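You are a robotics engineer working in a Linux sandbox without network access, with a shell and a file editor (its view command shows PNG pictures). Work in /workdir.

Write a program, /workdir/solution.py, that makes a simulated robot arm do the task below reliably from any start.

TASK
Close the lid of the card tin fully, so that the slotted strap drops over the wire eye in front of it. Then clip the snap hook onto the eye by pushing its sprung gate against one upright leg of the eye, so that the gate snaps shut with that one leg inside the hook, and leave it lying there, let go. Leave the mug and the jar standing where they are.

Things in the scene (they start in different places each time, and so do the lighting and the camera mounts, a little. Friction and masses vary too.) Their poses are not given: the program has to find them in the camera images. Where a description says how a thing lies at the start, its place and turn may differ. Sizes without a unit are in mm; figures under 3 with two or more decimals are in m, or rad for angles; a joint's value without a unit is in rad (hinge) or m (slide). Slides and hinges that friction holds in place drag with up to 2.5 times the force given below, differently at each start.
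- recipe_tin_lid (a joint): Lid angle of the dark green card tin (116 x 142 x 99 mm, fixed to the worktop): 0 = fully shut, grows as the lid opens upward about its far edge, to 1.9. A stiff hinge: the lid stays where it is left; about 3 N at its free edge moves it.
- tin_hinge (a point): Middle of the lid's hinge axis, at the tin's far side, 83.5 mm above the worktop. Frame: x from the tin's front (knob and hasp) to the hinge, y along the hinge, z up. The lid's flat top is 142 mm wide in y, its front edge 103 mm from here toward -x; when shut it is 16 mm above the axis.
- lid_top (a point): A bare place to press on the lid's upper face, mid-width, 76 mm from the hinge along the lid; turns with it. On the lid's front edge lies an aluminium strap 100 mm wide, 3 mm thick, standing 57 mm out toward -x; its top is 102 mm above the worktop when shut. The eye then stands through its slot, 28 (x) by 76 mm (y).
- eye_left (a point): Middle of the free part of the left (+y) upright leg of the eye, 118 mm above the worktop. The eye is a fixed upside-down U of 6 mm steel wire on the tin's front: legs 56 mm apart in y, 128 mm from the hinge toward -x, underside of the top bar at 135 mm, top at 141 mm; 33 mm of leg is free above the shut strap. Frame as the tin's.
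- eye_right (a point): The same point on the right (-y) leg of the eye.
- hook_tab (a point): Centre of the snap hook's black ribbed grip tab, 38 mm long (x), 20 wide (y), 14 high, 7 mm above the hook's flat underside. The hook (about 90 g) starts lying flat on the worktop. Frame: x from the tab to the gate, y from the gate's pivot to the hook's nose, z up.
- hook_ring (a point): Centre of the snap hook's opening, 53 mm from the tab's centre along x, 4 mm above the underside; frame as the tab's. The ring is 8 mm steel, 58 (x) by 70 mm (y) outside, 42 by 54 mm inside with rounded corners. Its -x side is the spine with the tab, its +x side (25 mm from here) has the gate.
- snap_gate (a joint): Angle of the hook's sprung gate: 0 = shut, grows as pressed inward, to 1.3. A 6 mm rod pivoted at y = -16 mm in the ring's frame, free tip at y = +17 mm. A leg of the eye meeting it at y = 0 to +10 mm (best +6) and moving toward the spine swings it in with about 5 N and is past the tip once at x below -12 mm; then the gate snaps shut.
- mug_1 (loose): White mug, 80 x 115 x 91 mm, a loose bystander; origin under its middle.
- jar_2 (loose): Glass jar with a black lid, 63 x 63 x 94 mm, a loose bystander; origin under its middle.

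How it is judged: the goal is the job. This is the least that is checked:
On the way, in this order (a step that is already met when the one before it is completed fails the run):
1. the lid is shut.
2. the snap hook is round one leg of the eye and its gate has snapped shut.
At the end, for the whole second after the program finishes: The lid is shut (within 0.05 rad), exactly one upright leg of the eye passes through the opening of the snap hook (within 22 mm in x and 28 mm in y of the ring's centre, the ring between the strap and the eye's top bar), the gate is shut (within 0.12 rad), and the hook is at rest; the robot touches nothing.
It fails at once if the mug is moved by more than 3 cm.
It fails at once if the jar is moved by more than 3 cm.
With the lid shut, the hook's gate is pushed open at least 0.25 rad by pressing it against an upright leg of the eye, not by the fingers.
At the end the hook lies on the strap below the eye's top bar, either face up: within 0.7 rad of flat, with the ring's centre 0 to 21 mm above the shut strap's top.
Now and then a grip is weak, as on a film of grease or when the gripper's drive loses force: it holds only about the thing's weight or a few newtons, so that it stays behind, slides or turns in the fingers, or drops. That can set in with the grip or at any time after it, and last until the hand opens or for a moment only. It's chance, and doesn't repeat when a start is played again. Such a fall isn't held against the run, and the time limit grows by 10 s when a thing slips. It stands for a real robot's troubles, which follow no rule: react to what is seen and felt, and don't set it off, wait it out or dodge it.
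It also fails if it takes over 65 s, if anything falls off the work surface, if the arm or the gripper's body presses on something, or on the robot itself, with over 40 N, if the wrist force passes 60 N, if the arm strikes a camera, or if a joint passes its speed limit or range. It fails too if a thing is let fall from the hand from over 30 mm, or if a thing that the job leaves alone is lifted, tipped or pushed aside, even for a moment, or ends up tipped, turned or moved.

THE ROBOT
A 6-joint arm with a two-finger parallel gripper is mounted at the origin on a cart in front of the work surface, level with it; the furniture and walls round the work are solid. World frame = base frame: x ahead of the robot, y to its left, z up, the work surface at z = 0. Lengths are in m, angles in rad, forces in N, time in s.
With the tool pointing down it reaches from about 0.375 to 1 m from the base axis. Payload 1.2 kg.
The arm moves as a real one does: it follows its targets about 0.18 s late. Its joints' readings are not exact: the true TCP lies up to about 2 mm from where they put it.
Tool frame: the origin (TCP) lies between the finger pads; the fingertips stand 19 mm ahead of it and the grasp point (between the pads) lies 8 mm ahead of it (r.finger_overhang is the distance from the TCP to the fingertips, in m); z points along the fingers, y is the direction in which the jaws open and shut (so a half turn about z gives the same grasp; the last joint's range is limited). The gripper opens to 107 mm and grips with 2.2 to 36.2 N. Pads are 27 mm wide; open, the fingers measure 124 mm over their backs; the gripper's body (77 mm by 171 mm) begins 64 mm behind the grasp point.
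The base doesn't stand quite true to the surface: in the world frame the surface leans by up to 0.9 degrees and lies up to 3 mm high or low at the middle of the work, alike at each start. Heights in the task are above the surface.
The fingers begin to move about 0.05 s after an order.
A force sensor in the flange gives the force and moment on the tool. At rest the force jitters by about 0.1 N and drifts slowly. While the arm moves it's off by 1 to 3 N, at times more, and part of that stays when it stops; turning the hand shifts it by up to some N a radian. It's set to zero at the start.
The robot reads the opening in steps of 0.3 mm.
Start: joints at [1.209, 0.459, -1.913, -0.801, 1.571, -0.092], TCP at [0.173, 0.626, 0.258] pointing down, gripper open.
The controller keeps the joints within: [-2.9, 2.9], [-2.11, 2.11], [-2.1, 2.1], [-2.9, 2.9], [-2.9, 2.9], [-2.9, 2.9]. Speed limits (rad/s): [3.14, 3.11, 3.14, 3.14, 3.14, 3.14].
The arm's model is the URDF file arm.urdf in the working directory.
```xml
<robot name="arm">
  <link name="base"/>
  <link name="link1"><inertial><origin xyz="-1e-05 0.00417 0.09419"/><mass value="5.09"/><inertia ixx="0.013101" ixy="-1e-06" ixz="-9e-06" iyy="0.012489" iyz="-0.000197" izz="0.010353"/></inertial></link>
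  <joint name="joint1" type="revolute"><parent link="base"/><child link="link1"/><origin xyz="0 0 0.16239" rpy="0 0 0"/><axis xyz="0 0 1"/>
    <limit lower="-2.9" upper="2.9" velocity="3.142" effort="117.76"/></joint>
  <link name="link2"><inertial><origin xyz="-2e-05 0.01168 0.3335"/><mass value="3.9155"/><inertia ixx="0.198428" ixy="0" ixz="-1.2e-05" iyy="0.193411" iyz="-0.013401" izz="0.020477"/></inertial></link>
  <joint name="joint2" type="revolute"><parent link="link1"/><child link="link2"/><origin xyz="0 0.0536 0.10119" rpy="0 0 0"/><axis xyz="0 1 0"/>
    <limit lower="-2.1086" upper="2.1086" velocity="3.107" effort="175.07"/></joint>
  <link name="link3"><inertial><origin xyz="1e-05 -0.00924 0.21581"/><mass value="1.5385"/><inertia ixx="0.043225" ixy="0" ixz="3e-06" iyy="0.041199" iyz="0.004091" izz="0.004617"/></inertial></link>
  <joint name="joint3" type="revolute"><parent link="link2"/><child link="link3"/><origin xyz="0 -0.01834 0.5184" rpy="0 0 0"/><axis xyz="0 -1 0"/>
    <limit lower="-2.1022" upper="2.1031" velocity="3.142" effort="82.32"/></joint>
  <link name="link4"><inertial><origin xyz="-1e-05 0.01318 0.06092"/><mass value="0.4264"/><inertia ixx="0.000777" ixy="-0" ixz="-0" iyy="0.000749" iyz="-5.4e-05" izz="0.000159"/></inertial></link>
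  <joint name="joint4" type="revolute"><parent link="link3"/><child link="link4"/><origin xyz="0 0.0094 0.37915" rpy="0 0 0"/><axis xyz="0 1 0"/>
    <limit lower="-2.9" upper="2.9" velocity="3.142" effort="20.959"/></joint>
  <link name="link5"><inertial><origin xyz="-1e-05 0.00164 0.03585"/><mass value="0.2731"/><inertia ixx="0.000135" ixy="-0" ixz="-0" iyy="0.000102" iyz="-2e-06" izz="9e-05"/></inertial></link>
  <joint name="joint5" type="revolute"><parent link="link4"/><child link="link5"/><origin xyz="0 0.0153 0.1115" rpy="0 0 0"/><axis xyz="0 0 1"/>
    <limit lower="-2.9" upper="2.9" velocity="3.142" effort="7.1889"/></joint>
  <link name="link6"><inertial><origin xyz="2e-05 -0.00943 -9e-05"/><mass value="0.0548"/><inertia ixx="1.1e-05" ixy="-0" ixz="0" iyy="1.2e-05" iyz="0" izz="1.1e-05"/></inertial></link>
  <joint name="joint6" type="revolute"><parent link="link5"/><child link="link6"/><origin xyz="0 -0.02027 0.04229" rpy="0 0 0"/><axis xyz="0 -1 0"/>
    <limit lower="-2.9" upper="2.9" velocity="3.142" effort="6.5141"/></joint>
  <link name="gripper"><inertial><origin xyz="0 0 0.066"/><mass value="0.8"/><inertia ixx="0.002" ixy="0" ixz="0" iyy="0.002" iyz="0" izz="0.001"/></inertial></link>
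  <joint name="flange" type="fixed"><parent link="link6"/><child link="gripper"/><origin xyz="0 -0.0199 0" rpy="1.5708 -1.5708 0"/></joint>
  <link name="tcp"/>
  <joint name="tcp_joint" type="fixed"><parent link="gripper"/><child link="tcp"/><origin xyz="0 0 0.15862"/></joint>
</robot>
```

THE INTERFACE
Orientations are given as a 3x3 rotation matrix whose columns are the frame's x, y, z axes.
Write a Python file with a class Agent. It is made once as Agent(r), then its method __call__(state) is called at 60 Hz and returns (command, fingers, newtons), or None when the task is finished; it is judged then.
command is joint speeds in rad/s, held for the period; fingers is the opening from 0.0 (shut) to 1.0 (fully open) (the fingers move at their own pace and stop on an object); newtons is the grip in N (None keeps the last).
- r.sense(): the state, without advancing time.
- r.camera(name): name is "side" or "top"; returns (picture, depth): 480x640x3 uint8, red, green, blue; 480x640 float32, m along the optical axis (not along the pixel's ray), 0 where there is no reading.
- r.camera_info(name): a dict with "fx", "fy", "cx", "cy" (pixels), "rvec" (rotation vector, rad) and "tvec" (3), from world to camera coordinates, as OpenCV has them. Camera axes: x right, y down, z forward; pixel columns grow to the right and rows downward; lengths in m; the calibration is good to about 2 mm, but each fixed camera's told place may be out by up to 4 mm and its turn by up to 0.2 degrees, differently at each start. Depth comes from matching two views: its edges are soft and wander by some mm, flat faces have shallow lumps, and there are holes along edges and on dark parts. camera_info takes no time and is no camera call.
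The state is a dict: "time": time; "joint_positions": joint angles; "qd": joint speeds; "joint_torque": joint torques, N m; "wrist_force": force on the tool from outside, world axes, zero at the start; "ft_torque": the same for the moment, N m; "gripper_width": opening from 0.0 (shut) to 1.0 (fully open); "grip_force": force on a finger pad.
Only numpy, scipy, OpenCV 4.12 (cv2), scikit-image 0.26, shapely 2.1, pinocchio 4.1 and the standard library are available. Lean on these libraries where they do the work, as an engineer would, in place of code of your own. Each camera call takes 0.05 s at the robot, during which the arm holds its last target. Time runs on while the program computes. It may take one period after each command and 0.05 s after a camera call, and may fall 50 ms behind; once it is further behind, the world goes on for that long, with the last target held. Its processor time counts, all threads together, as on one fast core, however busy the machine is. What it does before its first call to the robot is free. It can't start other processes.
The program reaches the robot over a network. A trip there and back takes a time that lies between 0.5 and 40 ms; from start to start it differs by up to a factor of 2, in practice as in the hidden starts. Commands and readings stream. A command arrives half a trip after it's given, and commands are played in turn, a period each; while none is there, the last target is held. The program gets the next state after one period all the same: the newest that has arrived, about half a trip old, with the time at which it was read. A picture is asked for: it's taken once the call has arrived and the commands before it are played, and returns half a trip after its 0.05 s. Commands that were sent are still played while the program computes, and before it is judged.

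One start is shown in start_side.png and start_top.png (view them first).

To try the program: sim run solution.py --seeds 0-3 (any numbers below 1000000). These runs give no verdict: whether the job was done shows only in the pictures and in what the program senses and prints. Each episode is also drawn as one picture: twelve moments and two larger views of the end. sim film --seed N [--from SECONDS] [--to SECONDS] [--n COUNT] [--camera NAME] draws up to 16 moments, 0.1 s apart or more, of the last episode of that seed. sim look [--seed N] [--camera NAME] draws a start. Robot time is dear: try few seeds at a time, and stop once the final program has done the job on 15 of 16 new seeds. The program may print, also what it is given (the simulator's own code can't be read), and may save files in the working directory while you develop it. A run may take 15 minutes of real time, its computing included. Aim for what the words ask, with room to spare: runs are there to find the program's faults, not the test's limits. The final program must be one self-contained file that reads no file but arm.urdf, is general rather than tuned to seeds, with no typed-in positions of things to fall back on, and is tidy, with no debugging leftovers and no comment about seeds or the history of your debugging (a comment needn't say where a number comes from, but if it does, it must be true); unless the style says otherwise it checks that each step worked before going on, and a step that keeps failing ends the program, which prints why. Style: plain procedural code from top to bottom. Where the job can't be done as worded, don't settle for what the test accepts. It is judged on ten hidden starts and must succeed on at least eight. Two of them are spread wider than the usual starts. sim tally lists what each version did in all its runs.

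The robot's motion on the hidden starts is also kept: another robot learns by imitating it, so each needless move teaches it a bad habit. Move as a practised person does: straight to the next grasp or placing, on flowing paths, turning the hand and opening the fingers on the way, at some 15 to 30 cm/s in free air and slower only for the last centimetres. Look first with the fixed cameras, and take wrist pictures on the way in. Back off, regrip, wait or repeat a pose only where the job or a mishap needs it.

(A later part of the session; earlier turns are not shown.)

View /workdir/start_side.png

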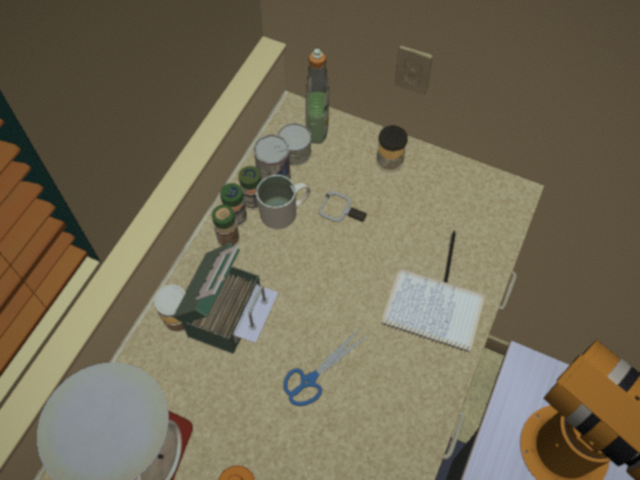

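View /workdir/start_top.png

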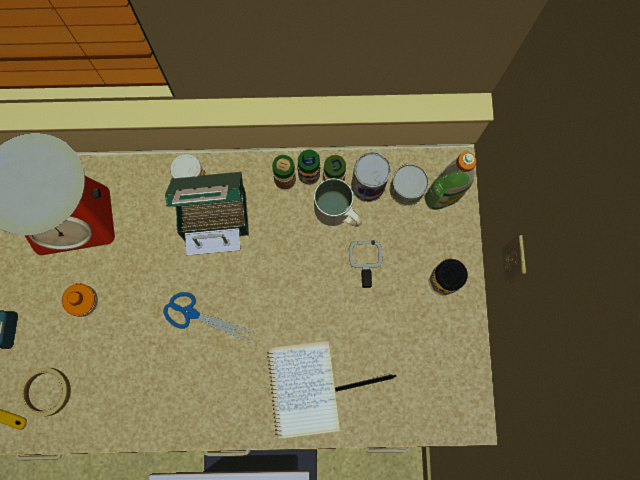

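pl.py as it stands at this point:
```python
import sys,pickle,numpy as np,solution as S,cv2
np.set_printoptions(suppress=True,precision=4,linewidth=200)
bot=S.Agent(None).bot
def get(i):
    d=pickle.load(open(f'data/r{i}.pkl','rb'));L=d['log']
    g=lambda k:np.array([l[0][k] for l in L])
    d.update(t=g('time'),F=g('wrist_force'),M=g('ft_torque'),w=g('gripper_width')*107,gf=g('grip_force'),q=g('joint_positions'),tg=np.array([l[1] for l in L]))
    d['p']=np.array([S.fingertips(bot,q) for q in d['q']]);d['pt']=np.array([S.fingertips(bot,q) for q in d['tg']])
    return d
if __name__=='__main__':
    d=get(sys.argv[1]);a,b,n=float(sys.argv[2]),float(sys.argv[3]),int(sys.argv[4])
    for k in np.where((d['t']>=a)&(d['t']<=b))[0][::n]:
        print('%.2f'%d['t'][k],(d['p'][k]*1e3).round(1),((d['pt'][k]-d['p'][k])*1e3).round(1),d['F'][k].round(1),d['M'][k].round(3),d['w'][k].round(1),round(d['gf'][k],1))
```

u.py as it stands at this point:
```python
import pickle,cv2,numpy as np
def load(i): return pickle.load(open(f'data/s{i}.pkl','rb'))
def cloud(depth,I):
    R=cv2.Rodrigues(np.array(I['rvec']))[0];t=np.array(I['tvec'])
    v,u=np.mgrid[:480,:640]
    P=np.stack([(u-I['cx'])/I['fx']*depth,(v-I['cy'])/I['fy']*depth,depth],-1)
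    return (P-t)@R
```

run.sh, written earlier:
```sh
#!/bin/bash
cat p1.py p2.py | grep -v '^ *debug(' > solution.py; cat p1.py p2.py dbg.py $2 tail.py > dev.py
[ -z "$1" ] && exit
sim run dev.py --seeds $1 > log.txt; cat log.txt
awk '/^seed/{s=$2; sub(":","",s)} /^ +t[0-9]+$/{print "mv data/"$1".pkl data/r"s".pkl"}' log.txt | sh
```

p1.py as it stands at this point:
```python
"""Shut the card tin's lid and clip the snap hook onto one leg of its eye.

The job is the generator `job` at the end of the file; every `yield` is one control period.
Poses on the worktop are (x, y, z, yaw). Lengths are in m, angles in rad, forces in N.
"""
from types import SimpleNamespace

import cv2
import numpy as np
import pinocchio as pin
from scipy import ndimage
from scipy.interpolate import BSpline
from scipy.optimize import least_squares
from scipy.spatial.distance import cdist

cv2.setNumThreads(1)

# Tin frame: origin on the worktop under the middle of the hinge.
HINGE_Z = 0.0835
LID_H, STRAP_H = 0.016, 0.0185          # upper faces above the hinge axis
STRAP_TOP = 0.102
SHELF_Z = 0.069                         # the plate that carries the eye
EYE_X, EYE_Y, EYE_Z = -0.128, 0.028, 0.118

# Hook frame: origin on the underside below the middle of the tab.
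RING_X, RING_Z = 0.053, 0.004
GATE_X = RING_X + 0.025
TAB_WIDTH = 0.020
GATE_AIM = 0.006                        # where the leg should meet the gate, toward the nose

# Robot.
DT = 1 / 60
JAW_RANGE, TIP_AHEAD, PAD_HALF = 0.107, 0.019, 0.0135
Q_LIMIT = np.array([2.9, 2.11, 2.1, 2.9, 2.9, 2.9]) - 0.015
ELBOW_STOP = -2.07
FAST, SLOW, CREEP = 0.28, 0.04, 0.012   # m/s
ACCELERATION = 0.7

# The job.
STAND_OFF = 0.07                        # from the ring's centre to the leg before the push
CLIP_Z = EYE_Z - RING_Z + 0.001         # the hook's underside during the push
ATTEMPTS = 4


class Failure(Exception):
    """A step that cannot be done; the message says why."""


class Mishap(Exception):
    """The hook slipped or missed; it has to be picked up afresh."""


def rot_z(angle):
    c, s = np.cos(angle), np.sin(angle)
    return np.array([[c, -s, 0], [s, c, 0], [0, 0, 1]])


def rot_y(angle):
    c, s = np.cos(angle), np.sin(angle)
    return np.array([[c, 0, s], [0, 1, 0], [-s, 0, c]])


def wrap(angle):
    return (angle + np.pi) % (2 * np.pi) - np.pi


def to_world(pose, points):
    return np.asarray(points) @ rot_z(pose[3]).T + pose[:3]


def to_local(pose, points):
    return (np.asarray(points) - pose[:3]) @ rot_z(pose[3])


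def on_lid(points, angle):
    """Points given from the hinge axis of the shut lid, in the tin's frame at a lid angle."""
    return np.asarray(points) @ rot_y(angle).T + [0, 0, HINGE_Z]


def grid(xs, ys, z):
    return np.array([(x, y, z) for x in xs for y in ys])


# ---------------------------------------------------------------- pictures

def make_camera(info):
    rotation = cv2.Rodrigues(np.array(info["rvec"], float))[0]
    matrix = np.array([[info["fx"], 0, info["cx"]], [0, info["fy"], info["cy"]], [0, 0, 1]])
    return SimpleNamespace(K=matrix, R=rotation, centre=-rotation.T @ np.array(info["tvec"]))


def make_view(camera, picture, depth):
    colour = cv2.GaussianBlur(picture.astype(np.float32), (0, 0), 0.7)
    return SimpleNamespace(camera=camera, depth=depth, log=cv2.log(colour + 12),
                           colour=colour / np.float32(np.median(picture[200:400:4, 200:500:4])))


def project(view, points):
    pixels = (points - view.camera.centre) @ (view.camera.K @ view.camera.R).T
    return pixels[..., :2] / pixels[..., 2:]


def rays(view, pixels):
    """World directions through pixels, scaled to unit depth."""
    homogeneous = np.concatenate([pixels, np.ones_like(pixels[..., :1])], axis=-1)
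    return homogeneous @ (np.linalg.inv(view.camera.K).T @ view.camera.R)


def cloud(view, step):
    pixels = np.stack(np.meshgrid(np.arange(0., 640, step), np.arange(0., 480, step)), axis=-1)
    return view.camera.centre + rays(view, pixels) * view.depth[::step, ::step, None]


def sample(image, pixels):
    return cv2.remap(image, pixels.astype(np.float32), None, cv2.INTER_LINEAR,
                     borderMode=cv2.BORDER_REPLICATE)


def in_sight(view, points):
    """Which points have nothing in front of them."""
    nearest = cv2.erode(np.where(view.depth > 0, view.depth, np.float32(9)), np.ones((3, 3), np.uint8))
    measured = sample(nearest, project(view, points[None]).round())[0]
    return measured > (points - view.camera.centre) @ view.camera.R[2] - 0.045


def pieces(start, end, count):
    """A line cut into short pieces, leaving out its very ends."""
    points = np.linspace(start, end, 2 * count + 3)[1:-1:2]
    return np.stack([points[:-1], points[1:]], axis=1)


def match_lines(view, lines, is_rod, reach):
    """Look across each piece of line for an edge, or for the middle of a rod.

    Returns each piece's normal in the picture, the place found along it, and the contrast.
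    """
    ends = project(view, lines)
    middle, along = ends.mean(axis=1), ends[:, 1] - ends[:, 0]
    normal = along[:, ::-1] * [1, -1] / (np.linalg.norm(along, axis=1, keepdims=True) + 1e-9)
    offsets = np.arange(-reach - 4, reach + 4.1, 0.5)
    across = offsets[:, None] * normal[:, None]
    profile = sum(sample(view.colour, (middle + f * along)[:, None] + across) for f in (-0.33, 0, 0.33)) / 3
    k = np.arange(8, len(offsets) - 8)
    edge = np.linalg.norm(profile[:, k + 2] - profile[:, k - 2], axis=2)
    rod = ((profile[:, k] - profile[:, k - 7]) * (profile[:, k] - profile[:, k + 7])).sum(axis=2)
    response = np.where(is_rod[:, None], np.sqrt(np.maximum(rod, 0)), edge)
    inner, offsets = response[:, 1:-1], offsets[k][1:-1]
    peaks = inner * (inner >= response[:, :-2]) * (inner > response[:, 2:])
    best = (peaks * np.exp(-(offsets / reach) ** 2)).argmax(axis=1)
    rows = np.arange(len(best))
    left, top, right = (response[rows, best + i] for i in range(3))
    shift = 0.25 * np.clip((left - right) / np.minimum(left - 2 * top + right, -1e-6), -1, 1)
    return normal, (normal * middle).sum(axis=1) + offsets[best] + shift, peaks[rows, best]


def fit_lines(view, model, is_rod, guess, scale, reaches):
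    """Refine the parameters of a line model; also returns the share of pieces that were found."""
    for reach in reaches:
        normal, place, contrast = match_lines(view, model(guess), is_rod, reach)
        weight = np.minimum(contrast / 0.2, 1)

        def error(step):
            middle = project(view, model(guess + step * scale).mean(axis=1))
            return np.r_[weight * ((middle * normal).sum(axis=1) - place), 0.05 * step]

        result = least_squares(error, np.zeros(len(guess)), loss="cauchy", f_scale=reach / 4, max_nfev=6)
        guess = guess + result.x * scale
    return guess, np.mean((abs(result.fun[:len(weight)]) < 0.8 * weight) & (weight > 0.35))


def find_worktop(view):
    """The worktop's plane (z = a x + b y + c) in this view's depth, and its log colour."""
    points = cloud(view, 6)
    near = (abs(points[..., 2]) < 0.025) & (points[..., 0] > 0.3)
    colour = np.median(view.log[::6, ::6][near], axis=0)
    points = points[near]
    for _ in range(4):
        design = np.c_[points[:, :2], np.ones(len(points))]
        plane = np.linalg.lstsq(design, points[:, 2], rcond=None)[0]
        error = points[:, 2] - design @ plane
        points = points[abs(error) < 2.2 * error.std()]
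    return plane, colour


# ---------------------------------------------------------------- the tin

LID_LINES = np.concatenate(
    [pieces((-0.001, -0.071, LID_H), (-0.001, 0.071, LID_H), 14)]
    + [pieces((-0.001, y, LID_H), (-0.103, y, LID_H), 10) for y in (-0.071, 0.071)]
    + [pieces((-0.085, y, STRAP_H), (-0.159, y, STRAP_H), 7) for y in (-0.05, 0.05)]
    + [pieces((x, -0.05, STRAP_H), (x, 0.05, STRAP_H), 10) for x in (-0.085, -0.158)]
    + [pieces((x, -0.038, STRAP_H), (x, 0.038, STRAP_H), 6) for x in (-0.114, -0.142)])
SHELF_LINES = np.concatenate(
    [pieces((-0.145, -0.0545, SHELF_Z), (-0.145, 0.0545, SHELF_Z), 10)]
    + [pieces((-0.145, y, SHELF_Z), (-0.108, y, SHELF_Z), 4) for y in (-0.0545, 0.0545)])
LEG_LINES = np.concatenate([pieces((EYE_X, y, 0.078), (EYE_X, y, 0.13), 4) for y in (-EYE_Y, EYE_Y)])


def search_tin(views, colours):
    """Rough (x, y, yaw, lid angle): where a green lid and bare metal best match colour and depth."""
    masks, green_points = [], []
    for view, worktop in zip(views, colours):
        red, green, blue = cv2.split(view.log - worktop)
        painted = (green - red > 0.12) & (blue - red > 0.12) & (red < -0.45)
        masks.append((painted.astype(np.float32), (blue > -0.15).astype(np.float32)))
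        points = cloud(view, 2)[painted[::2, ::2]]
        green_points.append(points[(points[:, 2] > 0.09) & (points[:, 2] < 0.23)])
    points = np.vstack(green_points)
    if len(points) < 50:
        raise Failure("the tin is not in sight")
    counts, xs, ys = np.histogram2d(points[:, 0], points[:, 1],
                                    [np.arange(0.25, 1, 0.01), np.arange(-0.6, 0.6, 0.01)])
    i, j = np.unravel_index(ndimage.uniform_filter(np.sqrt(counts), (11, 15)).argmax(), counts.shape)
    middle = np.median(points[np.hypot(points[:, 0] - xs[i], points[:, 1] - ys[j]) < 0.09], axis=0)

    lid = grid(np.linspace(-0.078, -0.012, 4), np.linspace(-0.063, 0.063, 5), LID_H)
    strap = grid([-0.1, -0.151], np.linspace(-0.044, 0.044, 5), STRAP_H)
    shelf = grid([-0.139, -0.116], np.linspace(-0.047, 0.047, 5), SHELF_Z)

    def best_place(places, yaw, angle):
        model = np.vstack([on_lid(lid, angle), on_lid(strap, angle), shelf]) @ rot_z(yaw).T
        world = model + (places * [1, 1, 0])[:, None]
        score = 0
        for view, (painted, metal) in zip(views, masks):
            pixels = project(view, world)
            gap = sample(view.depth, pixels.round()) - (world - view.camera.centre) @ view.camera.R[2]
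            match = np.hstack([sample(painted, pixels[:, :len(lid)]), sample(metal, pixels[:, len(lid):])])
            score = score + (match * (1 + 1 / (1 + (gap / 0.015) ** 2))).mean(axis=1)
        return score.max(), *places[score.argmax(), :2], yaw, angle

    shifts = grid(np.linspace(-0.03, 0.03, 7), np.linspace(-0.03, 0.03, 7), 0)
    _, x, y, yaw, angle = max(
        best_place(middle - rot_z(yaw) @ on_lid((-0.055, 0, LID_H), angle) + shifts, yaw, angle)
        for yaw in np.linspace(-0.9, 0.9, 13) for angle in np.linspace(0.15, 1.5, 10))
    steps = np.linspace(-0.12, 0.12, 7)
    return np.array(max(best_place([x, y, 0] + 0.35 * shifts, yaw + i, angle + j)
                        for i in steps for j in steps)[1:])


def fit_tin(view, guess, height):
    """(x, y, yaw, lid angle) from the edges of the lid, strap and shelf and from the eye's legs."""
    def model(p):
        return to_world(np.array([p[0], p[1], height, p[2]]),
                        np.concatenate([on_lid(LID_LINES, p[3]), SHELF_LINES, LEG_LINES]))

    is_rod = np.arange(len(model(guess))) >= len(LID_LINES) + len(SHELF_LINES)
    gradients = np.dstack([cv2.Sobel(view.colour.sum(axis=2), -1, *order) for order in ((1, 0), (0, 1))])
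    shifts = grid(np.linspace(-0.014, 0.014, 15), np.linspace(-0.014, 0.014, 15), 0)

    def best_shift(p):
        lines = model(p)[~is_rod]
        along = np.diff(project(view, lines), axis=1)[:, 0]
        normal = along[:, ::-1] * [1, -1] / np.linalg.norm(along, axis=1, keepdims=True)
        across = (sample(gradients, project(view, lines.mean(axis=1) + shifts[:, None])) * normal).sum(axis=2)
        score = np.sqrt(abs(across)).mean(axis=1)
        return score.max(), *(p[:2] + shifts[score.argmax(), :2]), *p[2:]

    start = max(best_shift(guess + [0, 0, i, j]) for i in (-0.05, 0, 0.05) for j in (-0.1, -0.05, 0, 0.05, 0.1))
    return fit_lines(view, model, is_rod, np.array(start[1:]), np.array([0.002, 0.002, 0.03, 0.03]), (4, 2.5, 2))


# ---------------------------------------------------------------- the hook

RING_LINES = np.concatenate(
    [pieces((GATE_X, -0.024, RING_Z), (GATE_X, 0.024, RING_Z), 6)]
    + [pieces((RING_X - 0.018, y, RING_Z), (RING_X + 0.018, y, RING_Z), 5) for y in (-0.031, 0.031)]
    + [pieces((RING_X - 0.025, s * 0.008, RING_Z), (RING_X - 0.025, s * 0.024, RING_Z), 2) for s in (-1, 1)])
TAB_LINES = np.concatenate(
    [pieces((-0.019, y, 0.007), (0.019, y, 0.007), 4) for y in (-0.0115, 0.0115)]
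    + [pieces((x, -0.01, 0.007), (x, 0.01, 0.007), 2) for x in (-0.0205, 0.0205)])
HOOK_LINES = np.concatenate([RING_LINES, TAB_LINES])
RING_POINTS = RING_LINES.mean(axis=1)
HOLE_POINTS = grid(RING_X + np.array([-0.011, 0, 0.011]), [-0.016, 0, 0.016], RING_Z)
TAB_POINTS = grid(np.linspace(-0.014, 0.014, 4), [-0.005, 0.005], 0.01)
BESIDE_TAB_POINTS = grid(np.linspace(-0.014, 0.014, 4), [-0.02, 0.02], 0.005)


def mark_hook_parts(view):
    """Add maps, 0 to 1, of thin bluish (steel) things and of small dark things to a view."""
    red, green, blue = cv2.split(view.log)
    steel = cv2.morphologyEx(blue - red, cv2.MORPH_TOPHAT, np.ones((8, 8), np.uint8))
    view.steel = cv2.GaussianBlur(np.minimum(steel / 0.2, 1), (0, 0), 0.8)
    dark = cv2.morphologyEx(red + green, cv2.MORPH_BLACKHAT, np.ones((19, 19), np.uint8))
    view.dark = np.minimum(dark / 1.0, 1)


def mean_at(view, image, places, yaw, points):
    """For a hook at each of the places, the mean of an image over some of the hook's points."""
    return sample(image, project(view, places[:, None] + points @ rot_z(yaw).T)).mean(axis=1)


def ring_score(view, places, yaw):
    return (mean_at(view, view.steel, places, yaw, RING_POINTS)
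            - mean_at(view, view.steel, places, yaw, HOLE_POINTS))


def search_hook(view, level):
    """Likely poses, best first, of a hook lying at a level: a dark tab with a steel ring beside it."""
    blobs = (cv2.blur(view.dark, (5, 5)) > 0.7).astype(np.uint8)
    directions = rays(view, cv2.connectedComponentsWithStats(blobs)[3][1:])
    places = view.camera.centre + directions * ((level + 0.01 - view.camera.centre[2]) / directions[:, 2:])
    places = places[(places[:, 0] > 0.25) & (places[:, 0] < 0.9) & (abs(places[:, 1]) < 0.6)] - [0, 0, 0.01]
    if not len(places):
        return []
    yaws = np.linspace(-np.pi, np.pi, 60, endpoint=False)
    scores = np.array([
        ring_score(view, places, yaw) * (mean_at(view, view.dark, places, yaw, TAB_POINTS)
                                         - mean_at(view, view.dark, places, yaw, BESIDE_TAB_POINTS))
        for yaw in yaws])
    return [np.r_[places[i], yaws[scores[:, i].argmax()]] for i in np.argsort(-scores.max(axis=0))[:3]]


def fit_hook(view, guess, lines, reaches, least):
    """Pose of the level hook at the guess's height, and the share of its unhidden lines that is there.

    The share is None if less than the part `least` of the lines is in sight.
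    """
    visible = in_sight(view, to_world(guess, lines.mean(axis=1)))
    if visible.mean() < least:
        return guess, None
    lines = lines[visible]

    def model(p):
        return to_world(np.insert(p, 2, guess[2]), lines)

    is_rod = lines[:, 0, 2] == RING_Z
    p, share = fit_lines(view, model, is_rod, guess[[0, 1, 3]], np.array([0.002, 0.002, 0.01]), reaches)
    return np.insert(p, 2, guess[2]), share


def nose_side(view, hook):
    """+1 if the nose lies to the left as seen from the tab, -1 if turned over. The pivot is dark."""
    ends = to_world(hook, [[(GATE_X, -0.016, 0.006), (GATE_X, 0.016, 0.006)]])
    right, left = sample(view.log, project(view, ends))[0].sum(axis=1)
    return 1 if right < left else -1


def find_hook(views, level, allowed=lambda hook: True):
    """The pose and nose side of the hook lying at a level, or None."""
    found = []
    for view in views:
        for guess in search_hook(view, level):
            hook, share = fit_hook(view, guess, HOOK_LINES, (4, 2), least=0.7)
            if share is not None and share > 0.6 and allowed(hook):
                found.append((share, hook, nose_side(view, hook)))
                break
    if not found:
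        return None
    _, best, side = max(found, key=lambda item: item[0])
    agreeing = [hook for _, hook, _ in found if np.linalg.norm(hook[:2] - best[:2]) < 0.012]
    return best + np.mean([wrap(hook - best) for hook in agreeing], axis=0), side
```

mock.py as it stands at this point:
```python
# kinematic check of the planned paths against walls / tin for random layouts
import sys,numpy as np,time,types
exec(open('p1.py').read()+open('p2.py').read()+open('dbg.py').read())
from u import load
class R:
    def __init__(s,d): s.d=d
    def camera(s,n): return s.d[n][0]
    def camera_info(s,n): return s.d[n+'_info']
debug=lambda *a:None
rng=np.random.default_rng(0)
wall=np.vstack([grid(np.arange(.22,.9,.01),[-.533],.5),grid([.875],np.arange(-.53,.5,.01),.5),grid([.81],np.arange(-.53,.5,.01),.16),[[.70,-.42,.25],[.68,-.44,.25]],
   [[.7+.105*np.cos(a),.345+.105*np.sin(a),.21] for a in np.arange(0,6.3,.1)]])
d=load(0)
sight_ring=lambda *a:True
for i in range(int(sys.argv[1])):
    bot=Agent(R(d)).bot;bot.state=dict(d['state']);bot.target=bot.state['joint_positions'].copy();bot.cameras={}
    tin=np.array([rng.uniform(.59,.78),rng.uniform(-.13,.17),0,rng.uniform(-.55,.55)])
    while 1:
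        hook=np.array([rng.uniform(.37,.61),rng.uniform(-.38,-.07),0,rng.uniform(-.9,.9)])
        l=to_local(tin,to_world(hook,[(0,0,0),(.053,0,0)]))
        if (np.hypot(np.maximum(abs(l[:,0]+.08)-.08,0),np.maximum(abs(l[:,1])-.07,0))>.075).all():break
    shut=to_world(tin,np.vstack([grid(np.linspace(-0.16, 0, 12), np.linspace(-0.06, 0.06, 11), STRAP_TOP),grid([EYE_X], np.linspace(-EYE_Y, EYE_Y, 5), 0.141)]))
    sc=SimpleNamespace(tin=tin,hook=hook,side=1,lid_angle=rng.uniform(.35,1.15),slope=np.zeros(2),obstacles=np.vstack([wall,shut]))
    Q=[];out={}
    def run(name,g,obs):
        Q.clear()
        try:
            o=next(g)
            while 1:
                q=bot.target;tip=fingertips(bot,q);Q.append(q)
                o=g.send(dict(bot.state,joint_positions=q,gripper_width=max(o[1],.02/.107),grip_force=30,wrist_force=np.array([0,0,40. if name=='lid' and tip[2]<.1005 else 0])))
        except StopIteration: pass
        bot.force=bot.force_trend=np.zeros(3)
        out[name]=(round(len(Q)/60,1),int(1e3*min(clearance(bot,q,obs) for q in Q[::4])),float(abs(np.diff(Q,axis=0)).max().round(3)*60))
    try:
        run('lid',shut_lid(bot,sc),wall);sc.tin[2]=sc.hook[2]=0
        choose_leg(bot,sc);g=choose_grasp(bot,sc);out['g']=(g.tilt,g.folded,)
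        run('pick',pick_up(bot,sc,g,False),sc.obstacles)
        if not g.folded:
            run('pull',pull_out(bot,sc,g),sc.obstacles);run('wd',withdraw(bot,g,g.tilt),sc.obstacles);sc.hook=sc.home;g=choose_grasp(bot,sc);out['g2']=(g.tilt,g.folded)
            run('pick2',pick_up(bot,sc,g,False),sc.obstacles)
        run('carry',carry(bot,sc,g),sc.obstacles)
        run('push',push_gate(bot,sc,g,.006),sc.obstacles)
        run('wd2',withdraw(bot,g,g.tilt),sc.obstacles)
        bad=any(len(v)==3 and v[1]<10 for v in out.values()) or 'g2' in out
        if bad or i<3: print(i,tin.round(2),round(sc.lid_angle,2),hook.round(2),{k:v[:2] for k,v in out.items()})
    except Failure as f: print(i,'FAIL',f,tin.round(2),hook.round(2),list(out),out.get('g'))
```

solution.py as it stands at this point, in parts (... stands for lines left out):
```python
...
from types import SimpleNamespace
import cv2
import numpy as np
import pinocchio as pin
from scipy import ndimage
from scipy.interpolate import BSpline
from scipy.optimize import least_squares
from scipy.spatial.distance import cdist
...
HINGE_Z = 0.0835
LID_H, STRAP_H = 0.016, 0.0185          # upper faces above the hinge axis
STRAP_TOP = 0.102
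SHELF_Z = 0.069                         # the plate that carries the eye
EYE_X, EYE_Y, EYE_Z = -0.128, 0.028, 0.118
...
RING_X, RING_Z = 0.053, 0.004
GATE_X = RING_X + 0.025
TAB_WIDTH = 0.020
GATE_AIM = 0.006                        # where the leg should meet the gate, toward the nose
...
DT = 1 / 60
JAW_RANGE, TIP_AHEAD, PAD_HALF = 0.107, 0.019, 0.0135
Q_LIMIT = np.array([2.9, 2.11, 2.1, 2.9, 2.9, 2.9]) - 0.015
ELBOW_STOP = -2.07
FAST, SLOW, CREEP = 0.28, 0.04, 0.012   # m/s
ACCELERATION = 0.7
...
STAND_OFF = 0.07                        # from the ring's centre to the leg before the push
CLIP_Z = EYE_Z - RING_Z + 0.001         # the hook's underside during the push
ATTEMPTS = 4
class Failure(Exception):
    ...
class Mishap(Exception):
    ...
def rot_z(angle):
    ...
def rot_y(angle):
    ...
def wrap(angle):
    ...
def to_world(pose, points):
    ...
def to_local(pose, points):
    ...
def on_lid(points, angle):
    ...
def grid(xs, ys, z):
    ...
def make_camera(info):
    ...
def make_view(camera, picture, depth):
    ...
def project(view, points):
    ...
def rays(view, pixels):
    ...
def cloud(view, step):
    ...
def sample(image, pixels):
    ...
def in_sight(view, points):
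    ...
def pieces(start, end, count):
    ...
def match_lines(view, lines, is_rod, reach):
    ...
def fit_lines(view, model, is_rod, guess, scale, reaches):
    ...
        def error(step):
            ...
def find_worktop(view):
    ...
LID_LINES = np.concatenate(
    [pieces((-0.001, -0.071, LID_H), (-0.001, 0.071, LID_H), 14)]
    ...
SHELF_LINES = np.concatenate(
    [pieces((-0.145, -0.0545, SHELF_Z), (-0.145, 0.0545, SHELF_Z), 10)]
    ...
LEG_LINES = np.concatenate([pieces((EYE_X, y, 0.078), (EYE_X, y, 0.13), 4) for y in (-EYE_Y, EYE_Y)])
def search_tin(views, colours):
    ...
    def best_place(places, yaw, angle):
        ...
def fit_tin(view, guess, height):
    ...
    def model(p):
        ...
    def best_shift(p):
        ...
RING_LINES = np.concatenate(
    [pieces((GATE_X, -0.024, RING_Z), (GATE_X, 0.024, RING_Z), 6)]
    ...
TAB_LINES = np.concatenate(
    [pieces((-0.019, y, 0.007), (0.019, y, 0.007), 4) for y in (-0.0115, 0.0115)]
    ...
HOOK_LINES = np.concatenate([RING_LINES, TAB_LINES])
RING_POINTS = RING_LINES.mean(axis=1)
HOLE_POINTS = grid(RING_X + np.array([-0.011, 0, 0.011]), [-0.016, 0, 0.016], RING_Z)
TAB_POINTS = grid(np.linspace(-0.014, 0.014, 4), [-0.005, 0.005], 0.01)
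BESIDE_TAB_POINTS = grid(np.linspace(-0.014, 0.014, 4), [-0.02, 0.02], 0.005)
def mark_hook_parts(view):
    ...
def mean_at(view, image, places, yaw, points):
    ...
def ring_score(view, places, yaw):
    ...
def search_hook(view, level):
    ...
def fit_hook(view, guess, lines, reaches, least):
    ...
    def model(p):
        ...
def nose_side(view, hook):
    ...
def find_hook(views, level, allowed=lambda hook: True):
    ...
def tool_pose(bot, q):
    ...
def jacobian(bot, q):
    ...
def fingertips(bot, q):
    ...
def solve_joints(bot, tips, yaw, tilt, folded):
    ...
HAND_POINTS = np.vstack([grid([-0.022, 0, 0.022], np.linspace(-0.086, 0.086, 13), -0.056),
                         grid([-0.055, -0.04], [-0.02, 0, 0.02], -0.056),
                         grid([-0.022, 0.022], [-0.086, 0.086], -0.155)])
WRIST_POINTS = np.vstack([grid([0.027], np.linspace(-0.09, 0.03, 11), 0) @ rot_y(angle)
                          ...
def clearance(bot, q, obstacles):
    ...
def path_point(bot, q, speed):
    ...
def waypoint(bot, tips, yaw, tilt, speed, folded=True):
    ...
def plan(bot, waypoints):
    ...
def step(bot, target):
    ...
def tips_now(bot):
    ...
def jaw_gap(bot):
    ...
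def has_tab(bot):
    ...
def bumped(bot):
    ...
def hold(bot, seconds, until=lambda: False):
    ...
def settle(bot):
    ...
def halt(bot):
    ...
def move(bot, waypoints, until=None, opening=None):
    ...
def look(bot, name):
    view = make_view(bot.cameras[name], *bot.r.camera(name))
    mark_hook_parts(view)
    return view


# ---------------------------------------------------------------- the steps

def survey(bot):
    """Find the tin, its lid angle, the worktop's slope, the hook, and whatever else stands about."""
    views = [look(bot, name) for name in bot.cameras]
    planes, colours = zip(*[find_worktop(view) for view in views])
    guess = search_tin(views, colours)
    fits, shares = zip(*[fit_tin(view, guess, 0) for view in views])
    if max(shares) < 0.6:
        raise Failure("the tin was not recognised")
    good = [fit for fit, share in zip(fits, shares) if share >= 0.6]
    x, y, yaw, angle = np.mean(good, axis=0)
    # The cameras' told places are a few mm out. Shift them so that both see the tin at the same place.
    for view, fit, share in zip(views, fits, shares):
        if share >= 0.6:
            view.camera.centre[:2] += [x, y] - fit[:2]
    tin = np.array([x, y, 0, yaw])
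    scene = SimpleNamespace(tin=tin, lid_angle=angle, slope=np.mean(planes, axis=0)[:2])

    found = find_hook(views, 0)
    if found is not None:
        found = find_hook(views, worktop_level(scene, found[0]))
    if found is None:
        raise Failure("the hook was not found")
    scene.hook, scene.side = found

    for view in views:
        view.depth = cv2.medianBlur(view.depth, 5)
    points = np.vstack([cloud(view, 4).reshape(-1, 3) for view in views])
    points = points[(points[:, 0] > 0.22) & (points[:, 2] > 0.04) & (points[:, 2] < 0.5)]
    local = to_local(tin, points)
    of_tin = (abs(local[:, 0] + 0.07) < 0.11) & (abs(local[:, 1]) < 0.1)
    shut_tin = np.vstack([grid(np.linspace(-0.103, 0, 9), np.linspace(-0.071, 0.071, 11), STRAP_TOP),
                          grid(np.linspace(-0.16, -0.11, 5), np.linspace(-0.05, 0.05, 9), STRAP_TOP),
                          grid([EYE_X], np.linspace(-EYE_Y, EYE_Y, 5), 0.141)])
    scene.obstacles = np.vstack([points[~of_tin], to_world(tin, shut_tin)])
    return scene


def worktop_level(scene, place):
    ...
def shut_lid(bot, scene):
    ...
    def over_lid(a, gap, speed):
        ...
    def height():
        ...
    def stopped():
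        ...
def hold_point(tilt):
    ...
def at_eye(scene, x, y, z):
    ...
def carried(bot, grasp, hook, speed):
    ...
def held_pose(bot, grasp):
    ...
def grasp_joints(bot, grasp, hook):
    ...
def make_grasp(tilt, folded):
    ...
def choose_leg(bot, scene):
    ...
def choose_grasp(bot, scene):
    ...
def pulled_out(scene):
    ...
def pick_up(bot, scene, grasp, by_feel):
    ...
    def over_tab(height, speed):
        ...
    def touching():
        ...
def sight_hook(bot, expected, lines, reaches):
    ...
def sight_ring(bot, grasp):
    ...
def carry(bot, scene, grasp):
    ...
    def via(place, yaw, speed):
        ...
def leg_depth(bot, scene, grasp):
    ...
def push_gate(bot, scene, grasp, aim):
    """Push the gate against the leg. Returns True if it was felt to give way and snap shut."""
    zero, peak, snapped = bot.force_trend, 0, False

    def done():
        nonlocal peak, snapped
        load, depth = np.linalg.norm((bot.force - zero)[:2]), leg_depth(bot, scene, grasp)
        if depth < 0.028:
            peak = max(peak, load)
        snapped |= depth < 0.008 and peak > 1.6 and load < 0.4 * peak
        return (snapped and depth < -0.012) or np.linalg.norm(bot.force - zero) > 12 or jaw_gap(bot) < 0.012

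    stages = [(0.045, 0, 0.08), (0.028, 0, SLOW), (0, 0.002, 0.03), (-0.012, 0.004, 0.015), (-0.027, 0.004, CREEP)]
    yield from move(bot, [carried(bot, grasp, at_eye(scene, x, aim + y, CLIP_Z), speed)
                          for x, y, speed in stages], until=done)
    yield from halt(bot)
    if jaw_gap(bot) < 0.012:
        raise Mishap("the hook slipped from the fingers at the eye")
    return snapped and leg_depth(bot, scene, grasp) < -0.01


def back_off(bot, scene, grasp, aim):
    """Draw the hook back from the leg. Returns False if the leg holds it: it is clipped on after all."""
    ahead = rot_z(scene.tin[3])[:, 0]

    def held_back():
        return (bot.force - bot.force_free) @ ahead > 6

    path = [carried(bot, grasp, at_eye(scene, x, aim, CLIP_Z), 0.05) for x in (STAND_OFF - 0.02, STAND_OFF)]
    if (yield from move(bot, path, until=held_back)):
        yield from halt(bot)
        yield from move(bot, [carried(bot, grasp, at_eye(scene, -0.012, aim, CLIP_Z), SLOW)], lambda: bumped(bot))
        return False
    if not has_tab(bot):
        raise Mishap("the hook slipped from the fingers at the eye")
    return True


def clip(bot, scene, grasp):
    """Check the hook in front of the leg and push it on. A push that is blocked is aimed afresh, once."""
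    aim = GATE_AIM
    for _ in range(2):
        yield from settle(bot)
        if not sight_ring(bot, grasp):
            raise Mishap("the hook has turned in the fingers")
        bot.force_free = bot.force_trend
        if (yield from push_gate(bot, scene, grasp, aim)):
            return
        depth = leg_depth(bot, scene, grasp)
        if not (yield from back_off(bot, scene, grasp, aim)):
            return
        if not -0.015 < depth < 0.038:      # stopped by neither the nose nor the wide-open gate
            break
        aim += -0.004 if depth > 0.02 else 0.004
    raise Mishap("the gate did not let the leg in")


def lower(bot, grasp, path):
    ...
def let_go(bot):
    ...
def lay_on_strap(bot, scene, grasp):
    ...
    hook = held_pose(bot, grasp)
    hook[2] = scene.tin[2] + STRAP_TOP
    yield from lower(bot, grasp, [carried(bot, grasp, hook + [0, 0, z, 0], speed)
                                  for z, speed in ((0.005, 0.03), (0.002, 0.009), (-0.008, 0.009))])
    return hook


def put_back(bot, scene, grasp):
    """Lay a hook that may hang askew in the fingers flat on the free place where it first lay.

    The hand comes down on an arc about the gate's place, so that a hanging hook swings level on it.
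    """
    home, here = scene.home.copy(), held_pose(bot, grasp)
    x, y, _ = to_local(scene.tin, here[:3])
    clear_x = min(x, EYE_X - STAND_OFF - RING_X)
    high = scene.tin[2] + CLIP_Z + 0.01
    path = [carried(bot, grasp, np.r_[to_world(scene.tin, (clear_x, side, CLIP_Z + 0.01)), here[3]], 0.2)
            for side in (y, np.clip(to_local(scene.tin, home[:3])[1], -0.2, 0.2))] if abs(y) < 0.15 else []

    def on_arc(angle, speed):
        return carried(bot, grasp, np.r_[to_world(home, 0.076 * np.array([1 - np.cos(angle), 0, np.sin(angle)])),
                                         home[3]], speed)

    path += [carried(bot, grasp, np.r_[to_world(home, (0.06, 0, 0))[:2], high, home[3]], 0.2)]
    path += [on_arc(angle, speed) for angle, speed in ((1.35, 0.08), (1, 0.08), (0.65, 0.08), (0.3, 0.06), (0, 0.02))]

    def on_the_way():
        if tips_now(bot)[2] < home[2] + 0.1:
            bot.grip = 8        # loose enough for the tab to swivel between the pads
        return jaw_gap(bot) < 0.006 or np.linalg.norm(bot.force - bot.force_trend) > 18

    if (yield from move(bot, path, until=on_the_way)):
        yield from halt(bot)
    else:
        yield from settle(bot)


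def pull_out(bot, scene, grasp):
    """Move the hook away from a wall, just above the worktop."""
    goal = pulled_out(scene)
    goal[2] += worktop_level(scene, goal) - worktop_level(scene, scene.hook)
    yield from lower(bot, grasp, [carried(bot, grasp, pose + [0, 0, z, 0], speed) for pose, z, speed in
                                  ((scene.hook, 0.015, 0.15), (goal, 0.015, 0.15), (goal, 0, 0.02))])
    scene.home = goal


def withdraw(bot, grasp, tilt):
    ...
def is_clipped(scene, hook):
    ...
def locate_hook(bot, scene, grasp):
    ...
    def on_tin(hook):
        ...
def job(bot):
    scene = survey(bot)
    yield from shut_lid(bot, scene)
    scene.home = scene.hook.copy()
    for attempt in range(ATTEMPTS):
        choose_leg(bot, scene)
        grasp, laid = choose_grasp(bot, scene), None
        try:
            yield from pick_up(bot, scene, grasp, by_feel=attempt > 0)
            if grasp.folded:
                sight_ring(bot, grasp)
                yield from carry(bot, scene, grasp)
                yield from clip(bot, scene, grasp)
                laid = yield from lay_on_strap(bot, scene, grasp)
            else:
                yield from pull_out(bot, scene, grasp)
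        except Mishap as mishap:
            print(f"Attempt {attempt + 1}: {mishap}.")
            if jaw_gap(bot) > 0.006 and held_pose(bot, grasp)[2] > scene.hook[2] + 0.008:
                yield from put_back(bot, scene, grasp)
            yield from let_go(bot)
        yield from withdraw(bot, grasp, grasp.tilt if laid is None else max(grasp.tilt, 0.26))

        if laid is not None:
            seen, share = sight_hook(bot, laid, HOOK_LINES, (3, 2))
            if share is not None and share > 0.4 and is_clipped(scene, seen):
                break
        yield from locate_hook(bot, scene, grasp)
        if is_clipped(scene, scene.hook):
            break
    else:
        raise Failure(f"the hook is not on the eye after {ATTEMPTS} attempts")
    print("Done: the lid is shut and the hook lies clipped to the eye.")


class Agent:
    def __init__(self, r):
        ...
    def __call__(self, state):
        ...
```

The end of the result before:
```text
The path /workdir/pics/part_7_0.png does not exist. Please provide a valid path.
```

```bash
cd /workdir; python3 - <<'E'
from pl import *
for i in (4,6,8):
    d=get(i);dt=np.diff(d['t']);print(i,[(round(d['t'][k],1),round(dt[k],2)) for k in np.where(dt>.05)[0]])
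from u import load
T=[]
for i in (0,4,6,10):
    e=load(i);v=S.make_view(S.make_camera(e['top_info']),*e['top'][0]);w=S.find_worktop(v)[1]
    g=cv2.GaussianBlur(v.log,(0,0),1.0)-cv2.medianBlur(np.clip(v.log*40,0,255).astype(np.uint8),5).astype(np.float32)*0-w
    m=(abs(g[...,2]-g[...,0])>.15)|(abs(g[...,1])>.3)
    o=e['top'][0][0].copy();o[m]=(255,0,255);T.append(o)
cv2.imwrite('z.png',np.vstack([np.hstack(T[:2]),np.hstack(T[2:])])[...,::-1])
E
```

View /workdir/z.png

```text
4 [(np.float64(0.0), np.float64(2.37)), (np.float64(7.9), np.float64(0.14)), (np.float64(12.3), np.float64(0.07)), (np.float64(14.8), np.float64(0.08)), (np.float64(20.7), np.float64(0.29)), (np.float64(24.2), np.float64(0.07)), (np.float64(26.8), np.float64(0.08))]
6 [(np.float64(0.0), np.float64(1.68)), (np.float64(7.1), np.float64(0.11)), (np.float64(11.2), np.float64(0.14)), (np.float64(14.3), np.float64(0.29)), (np.float64(17.9), np.float64(0.07)), (np.float64(19.3), np.float64(0.08))]
8 [(np.float64(0.0), np.float64(0.73)), (np.float64(6.1), np.float64(0.12)), (np.float64(10.2), np.float64(0.07)), (np.float64(12.0), np.float64(0.21)), (np.float64(15.5), np.float64(0.12)), (np.float64(17.7), np.float64(0.07))]
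```

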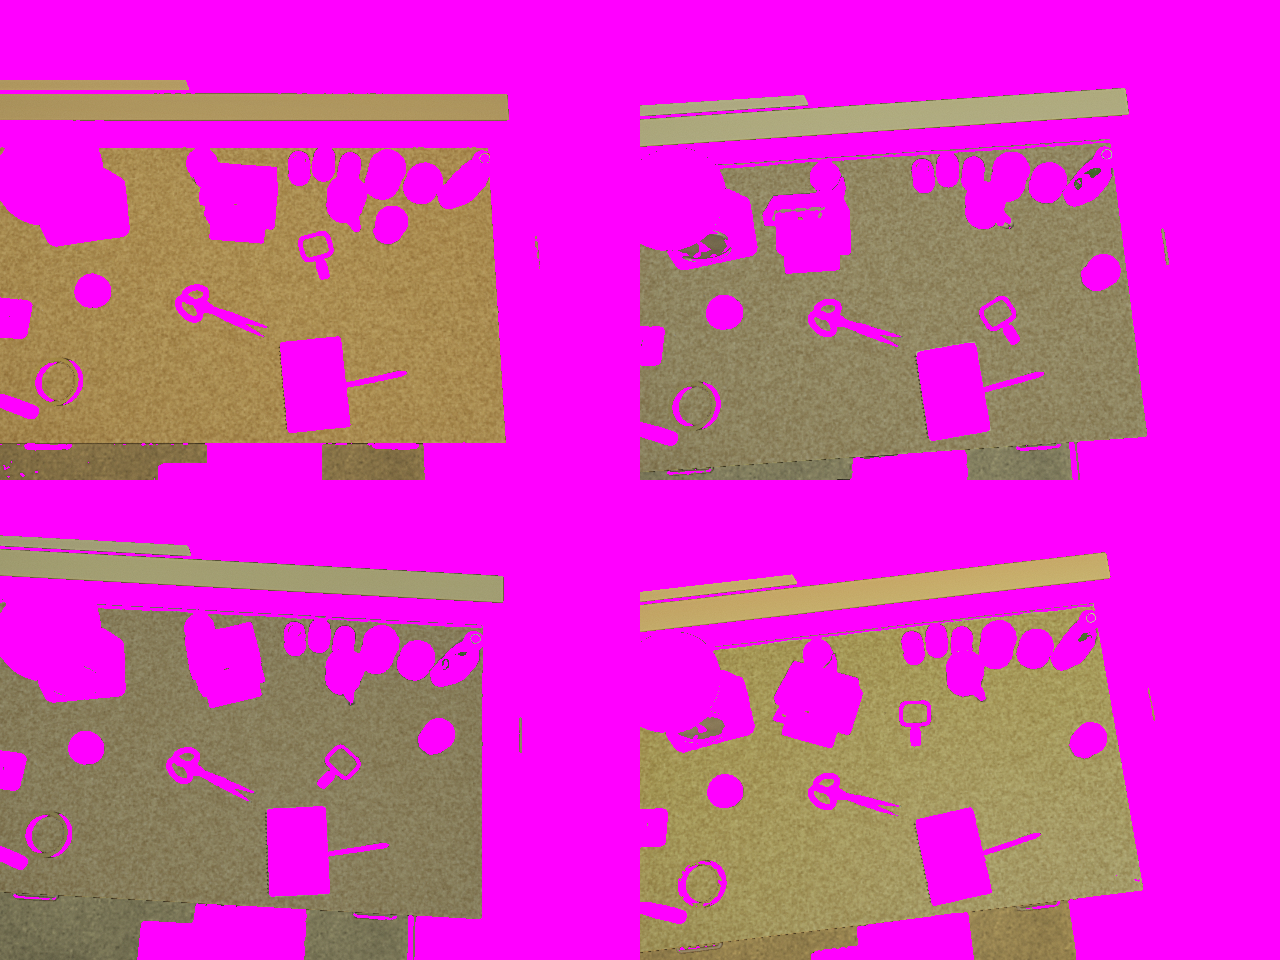

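```bash
cd /workdir; python3 - <<'E'
s=open('p2.py').read()
def rep(a,b):
    global s
    assert a in s,a
    s=s.replace(a,b)
a=s.index('    for view in views:\n        view.depth = cv2.medianBlur');b=s.index("    debug('survey'")
s=s[:a]+'''    scene.obstacles = find_obstacles(views, tin)
    scene.clutter = find_clutter(views[0], colours[0], scene.hook)
'''+s[b:]
rep('''def survey(bot):''','''def find_obstacles(views, tin):
    """Points on everything that stands up from the worktop, with the tin as it is when shut."""
    for view in views:
        view.depth = cv2.medianBlur(view.depth, 5)
    points = np.vstack([cloud(view, 4).reshape(-1, 3) for view in views])
    points = points[(points[:, 0] > 0.22) & (points[:, 2] > 0.04) & (points[:, 2] < 0.5)]
    local = to_local(tin, points)
    of_tin = (abs(local[:, 0] + 0.07) < 0.11) & (abs(local[:, 1]) < 0.1)
    shut_tin = np.vstack([grid(np.linspace(-0.103, 0, 9), np.linspace(-0.071, 0.071, 11), STRAP_TOP),
                          grid(np.linspace(-0.16, -0.11, 5), np.linspace(-0.05, 0.05, 9), STRAP_TOP),
                          grid([EYE_X], np.linspace(-EYE_Y, EYE_Y, 5), 0.141)])
    return np.vstack([points[~of_tin], to_world(tin, shut_tin)])


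def find_clutter(view, worktop, hook):
    """(x, y) of the places where something other than the hook covers the worktop, flat things too."""
    places = np.stack(np.meshgrid(np.arange(0.25, 0.8, 0.005), np.arange(-0.5, 0.4, 0.005), [0]), axis=-1)[:, :, 0]
    red, green, blue = cv2.split(sample(view.log, project(view, places)) - worktop)
    places = places[(abs(blue - red) > 0.18) | (abs(green) > 0.35)]
    x, y, _ = to_local(hook, places).T
    return places[(abs(x - 0.032) > 0.06) | (abs(y) > 0.044), :2]


def survey(bot):''')
rep('''        return (snapped and depth < -0.012) or np.linalg.norm(bot.force - zero) > 12 or jaw_gap(bot) < 0.012
''','''        missed = depth < 0.012 and peak < 1
        blocked = np.linalg.norm(bot.force - zero) > 10
        return (snapped and depth < -0.012) or missed or blocked or jaw_gap(bot) < 0.012
''')
rep('''        raise Mishap("the hook slipped from the fingers at the eye")
    return snapped''','''        raise Mishap("the hook slipped from the fingers at the eye")
    if peak < 1:
        raise Mishap("the gate did not meet the leg")
    return snapped''')
rep('''        if not -0.015 < depth < 0.038:      # stopped by neither the nose nor the wide-open gate
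            break
        aim += -0.004 if depth > 0.02 else 0.004
''','''        aim += -0.004 if depth > 0.02 else 0.004    # stopped early by the nose, or late by the wide-open gate
''')
rep("        if depth < 0.028:\n            peak","        if depth < 0.038:\n            peak")
a=s.index('def put_back');b=s.index('def pull_out')
s=s[:a]+'''def free_place(bot, scene, grasp):
    """The nearest pose on bare worktop where there is room to lay the hook down and take it again."""
    here, clutter = held_pose(bot, grasp), KDTree(scene.clutter)
    poses = [np.r_[rot_z(bearing) @ [reach, 0, 0], bearing]
             for reach in np.arange(0.41, 0.6, 0.02) for bearing in np.arange(-0.6, 0.4, 0.04)]
    footprint = np.vstack([RING_POINTS, HOLE_POINTS, TAB_POINTS, BESIDE_TAB_POINTS])
    for pose in sorted(poses, key=lambda pose: np.linalg.norm(pose[:2] - here[:2])):
        pose[2] = worktop_level(scene, pose)
        if clutter.query(to_world(pose, footprint)[:, :2])[0].min() > 0.02:
            joints = [grasp_joints(bot, grasp, on_arc(pose, angle)) for angle in (0, 0.7, 1.4)]
            if all(q[2] > ELBOW_STOP and clearance(bot, q, scene.obstacles) > 0.02 for q in joints):
                return pose
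    raise Failure("there is no free place to lay the hook down")


def on_arc(hook, angle):
    """Where the tab is when a lying hook is tipped up about its gate."""
    return np.r_[to_world(hook, GATE_X * np.array([1 - np.cos(angle), 0, np.sin(angle)])), hook[3]]


def put_back(bot, scene, grasp):
    """Lay down a hook that may hang askew in the fingers, along an arc that swings it level on its gate."""
    goal, here = free_place(bot, scene, grasp), held_pose(bot, grasp)
    top = on_arc(goal, 1.4)
    top[2] = scene.tin[2] + CLIP_Z
    (x, y, _), (_, goal_y, _) = to_local(scene.tin, [here[:3], top[:3]])
    x = min(x, EYE_X - STAND_OFF - RING_X)      # pass in front of the tin
    sides = (y, np.clip(goal_y, -0.14, 0.14)) if abs(y) < 0.14 else ()
    path = [carried(bot, grasp, np.r_[to_world(scene.tin, (x, side, CLIP_Z)), here[3]], 0.15) for side in sides]
    path += [carried(bot, grasp, top, 0.15)]
    path += [carried(bot, grasp, on_arc(goal, angle), speed)
             for angle, speed in ((1.4, SLOW), (1.05, 0.05), (0.7, 0.06), (0.35, 0.06), (0, 0.02))]
    zero = bot.force

    def must_stop():
        nonlocal zero
        if tips_now(bot)[2] > goal[2] + 0.1:
            zero = bot.force_trend
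        else:
            bot.grip = 4        # loose enough for the tab to swivel between the pads
        return jaw_gap(bot) < 0.006 or np.linalg.norm(bot.force - zero) > 14

    if (yield from move(bot, path, until=must_stop)):
        yield from halt(bot)
    else:
        yield from settle(bot)
    scene.hook = goal


'''+s[b:]
rep("    scene.home = goal\n","    scene.hook = goal\n")
rep("    scene.home = scene.hook.copy()\n","")
open('p2.py','w').write(s)
s=open('p1.py').read()
rep("from scipy.spatial.distance","from scipy.spatial import KDTree\nfrom scipy.spatial.distance")
open('p1.py','w').write(s)
s=open('mock.py').read().replace("sc.hook=sc.home;","");open('mock.py','w').write(s)
E
cat fault.py > f1.py; cat >> f1.py <<'E'
MODES={0.136:('push',.3,99,'weak'),-0.062:('push',1.05,99,'weak'),0.071:('push',0,.4,'open'),-0.09:('carry',0.6,.12,'weak')}
E
./run.sh 7,9,10,11 f1.py
```

```text
seed 7: ran (30.3 s, 0.64 s of it while the program computed)
  peaks (forces smoothed over 0.04 s; joint_speed as a share of its limit): {'wrist_N': 32.56, 'joint_speed': 0.64}
  printed:
    survey [0.6983 0.1361 0.     0.3902] 0.6973 (np.float64(0.9056603773584906), np.float64(0.9150943396226415)) [ 0.5199 -0.189   0.0027  0.1438] 1 [-0.0005 -0.008 ]
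    lid True 0.04 0 3.2857 -0.0021 5.6917
    grasp 0.26 True 1
    sight 0.95 [-0.0002  0.0028  0.    ] -0.0375 9.8167
    FAULT ('push', 0.3, 99, 'weak')
    sight 0.95 [ 0.0005 -0.0012  0.    ] -0.0188 11.8833
    push False 0.5312 0.0106 13.3083
    Attempt 1: the gate did not meet the leg.
    locate None None 18.075
    locate 0.45 (array([ 0.4289, -0.0074, -0.0009,  0.0402]), 1) 19.5917
    grasp 0.26 True 1
    touch 0.0062
    sight 0.9474 [-0.0016  0.0026  0.    ] 0.0036 23.2917
    sight 0.9 [0.0009 0.0002 0.    ] -0.0142 24.725
    push True 2.7474 -0.0127 27.0667
    laid 0.0033 27.85
    final 0.7188 [ 0.0002 -0.0016  0.    ] 0.0242 28.9333
    Done: the lid is shut and the hook lies clipped to the eye.
    t1684201
seed 9: ran (23.76 s, 0.62 s of it while the program computed)
  peaks (forces smoothed over 0.04 s; joint_speed as a share of its limit): {'wrist_N': 29.1, 'joint_speed': 0.64}
  printed:
    survey [ 0.6239 -0.0619  0.      0.0492] 0.8296 (np.float64(0.9339622641509434), np.float64(0.8962264150943396)) [ 0.4289 -0.1923  0.0017 -0.2844] 1 [-0.0039 -0.0075]
    lid True 0.39 0 3.5102 -0.0014 6.4333
    grasp 0.13 True 1
    sight 0.75 [-0.0003  0.0021  0.    ] 0.0092 10.4333
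    FAULT ('push', 1.05, 99, 'weak')
    Attempt 1: the hook caught on something.
    locate None (array([ 0.4179, -0.197 ,  0.0003, -0.264 ]), 1) 12.525
    grasp 0.13 True 1
    touch 0.0009
    sight 0.9167 [-0.0029  0.0017  0.    ] -0.004 15.975
    sight 0.8333 [ 0.0015 -0.0001  0.    ] -0.0362 17.7083
    push True 3.5403 -0.0126 20.0333
    laid -0.0024 21.3333
    final 0.6875 [-0.0016  0.0002  0.    ] 0.0401 22.4
    Done: the lid is shut and the hook lies clipped to the eye.
    t1801771
seed 10: ran (38.22 s, 0.88 s of it while the program computed)
  peaks (forces smoothed over 0.04 s; joint_speed as a share of its limit): {'wrist_N': 26.26, 'joint_speed': 0.64}
  printed:
    survey [ 0.7113  0.071   0.     -0.3911] 0.4388 (np.float64(0.9339622641509434), np.float64(0.8867924528301887)) [ 0.5695 -0.0978  0.0012 -0.0719] 1 [-0.0037 -0.0043]
    lid True 0.04 0 4.7807 -0.0021 5.6083
    grasp 0.26 True 1
    sight 0.9333 [-0.0001  0.0045  0.    ] -0.0248 9.7333
    FAULT ('push', 0, 0.4, 'open')
    sight 1.0 [ 0.0004 -0.0025  0.    ] 0.003 11.9083
    push False 0 0.0525 12.5417
    Attempt 1: the hook slipped from the fingers at the eye.
    locate None None 13.8583
    locate 0.45 (array([ 0.4876,  0.1771, -0.0008, -0.3049]), 1) 15.1083
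    grasp 0.26 True 1
    touch -0.0009
    sight 0.9474 [0.0001 0.0022 0.    ] -0.002 18.9333
    sight 0.4211 [-0.0043  0.0025  0.    ] -0.0641 20.1667
    Attempt 2: the hook has turned in the fingers.
    locate None (array([ 0.4898,  0.0012, -0.001 ,  0.0245]), 1) 26.7333
    grasp 0.26 True 1
    touch 0.0004
    sight 1.0 [-0.0002  0.0035  0.    ] -0.024 30.25
    sight 1.0 [-0.0007 -0.002   0.    ] -0.0211 32.0667
    push True 3.7762 -0.0126 34.4833
    laid -0.0011 35.6333
    final 0.56 [-0.0006  0.0005  0.    ] 0.0054 36.7333
    Done: the lid is shut and the hook lies clipped to the eye.
    t1017991
seed 11: ran (23.23 s, 0.92 s of it while the program computed)
  peaks (forces smoothed over 0.04 s; joint_speed as a share of its limit): {'wrist_N': 19.92, 'joint_speed': 0.64}
  printed:
    survey [ 0.6837 -0.0906  0.     -0.1942] 0.8602 (np.float64(0.8490566037735849), np.float64(0.9056603773584906)) [ 0.4318 -0.3212  0.0027 -0.4768] 1 [-0.0031 -0.0084]
    lid True 0.14 0 1.5518 -0.001 6.4083
    grasp 0.26 True 1
    sight 0.8 [-0.0006 -0.0008  0.    ] 0.0001 10.5
    FAULT ('carry', 0.6, 0.12, 'weak')
    sight 0.1765 [-0.      0.0036  0.    ] 0.021 12.6917
    Attempt 1: the hook has turned in the fingers.
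    locate None None 17.475
    locate 0.45 None 19.3417
    locate -0.55 None 21.75
    Stopped: the hook is nowhere to be seen.
    t1581005
seed 7 drawn, picture: /workdir/pics/film_30_7.png
seed 9 drawn, picture: /workdir/pics/film_30_9.png
seed 10 drawn, picture: /workdir/pics/film_30_10.png
seed 11 drawn, picture: /workdir/pics/film_30_11.png
4 run
```

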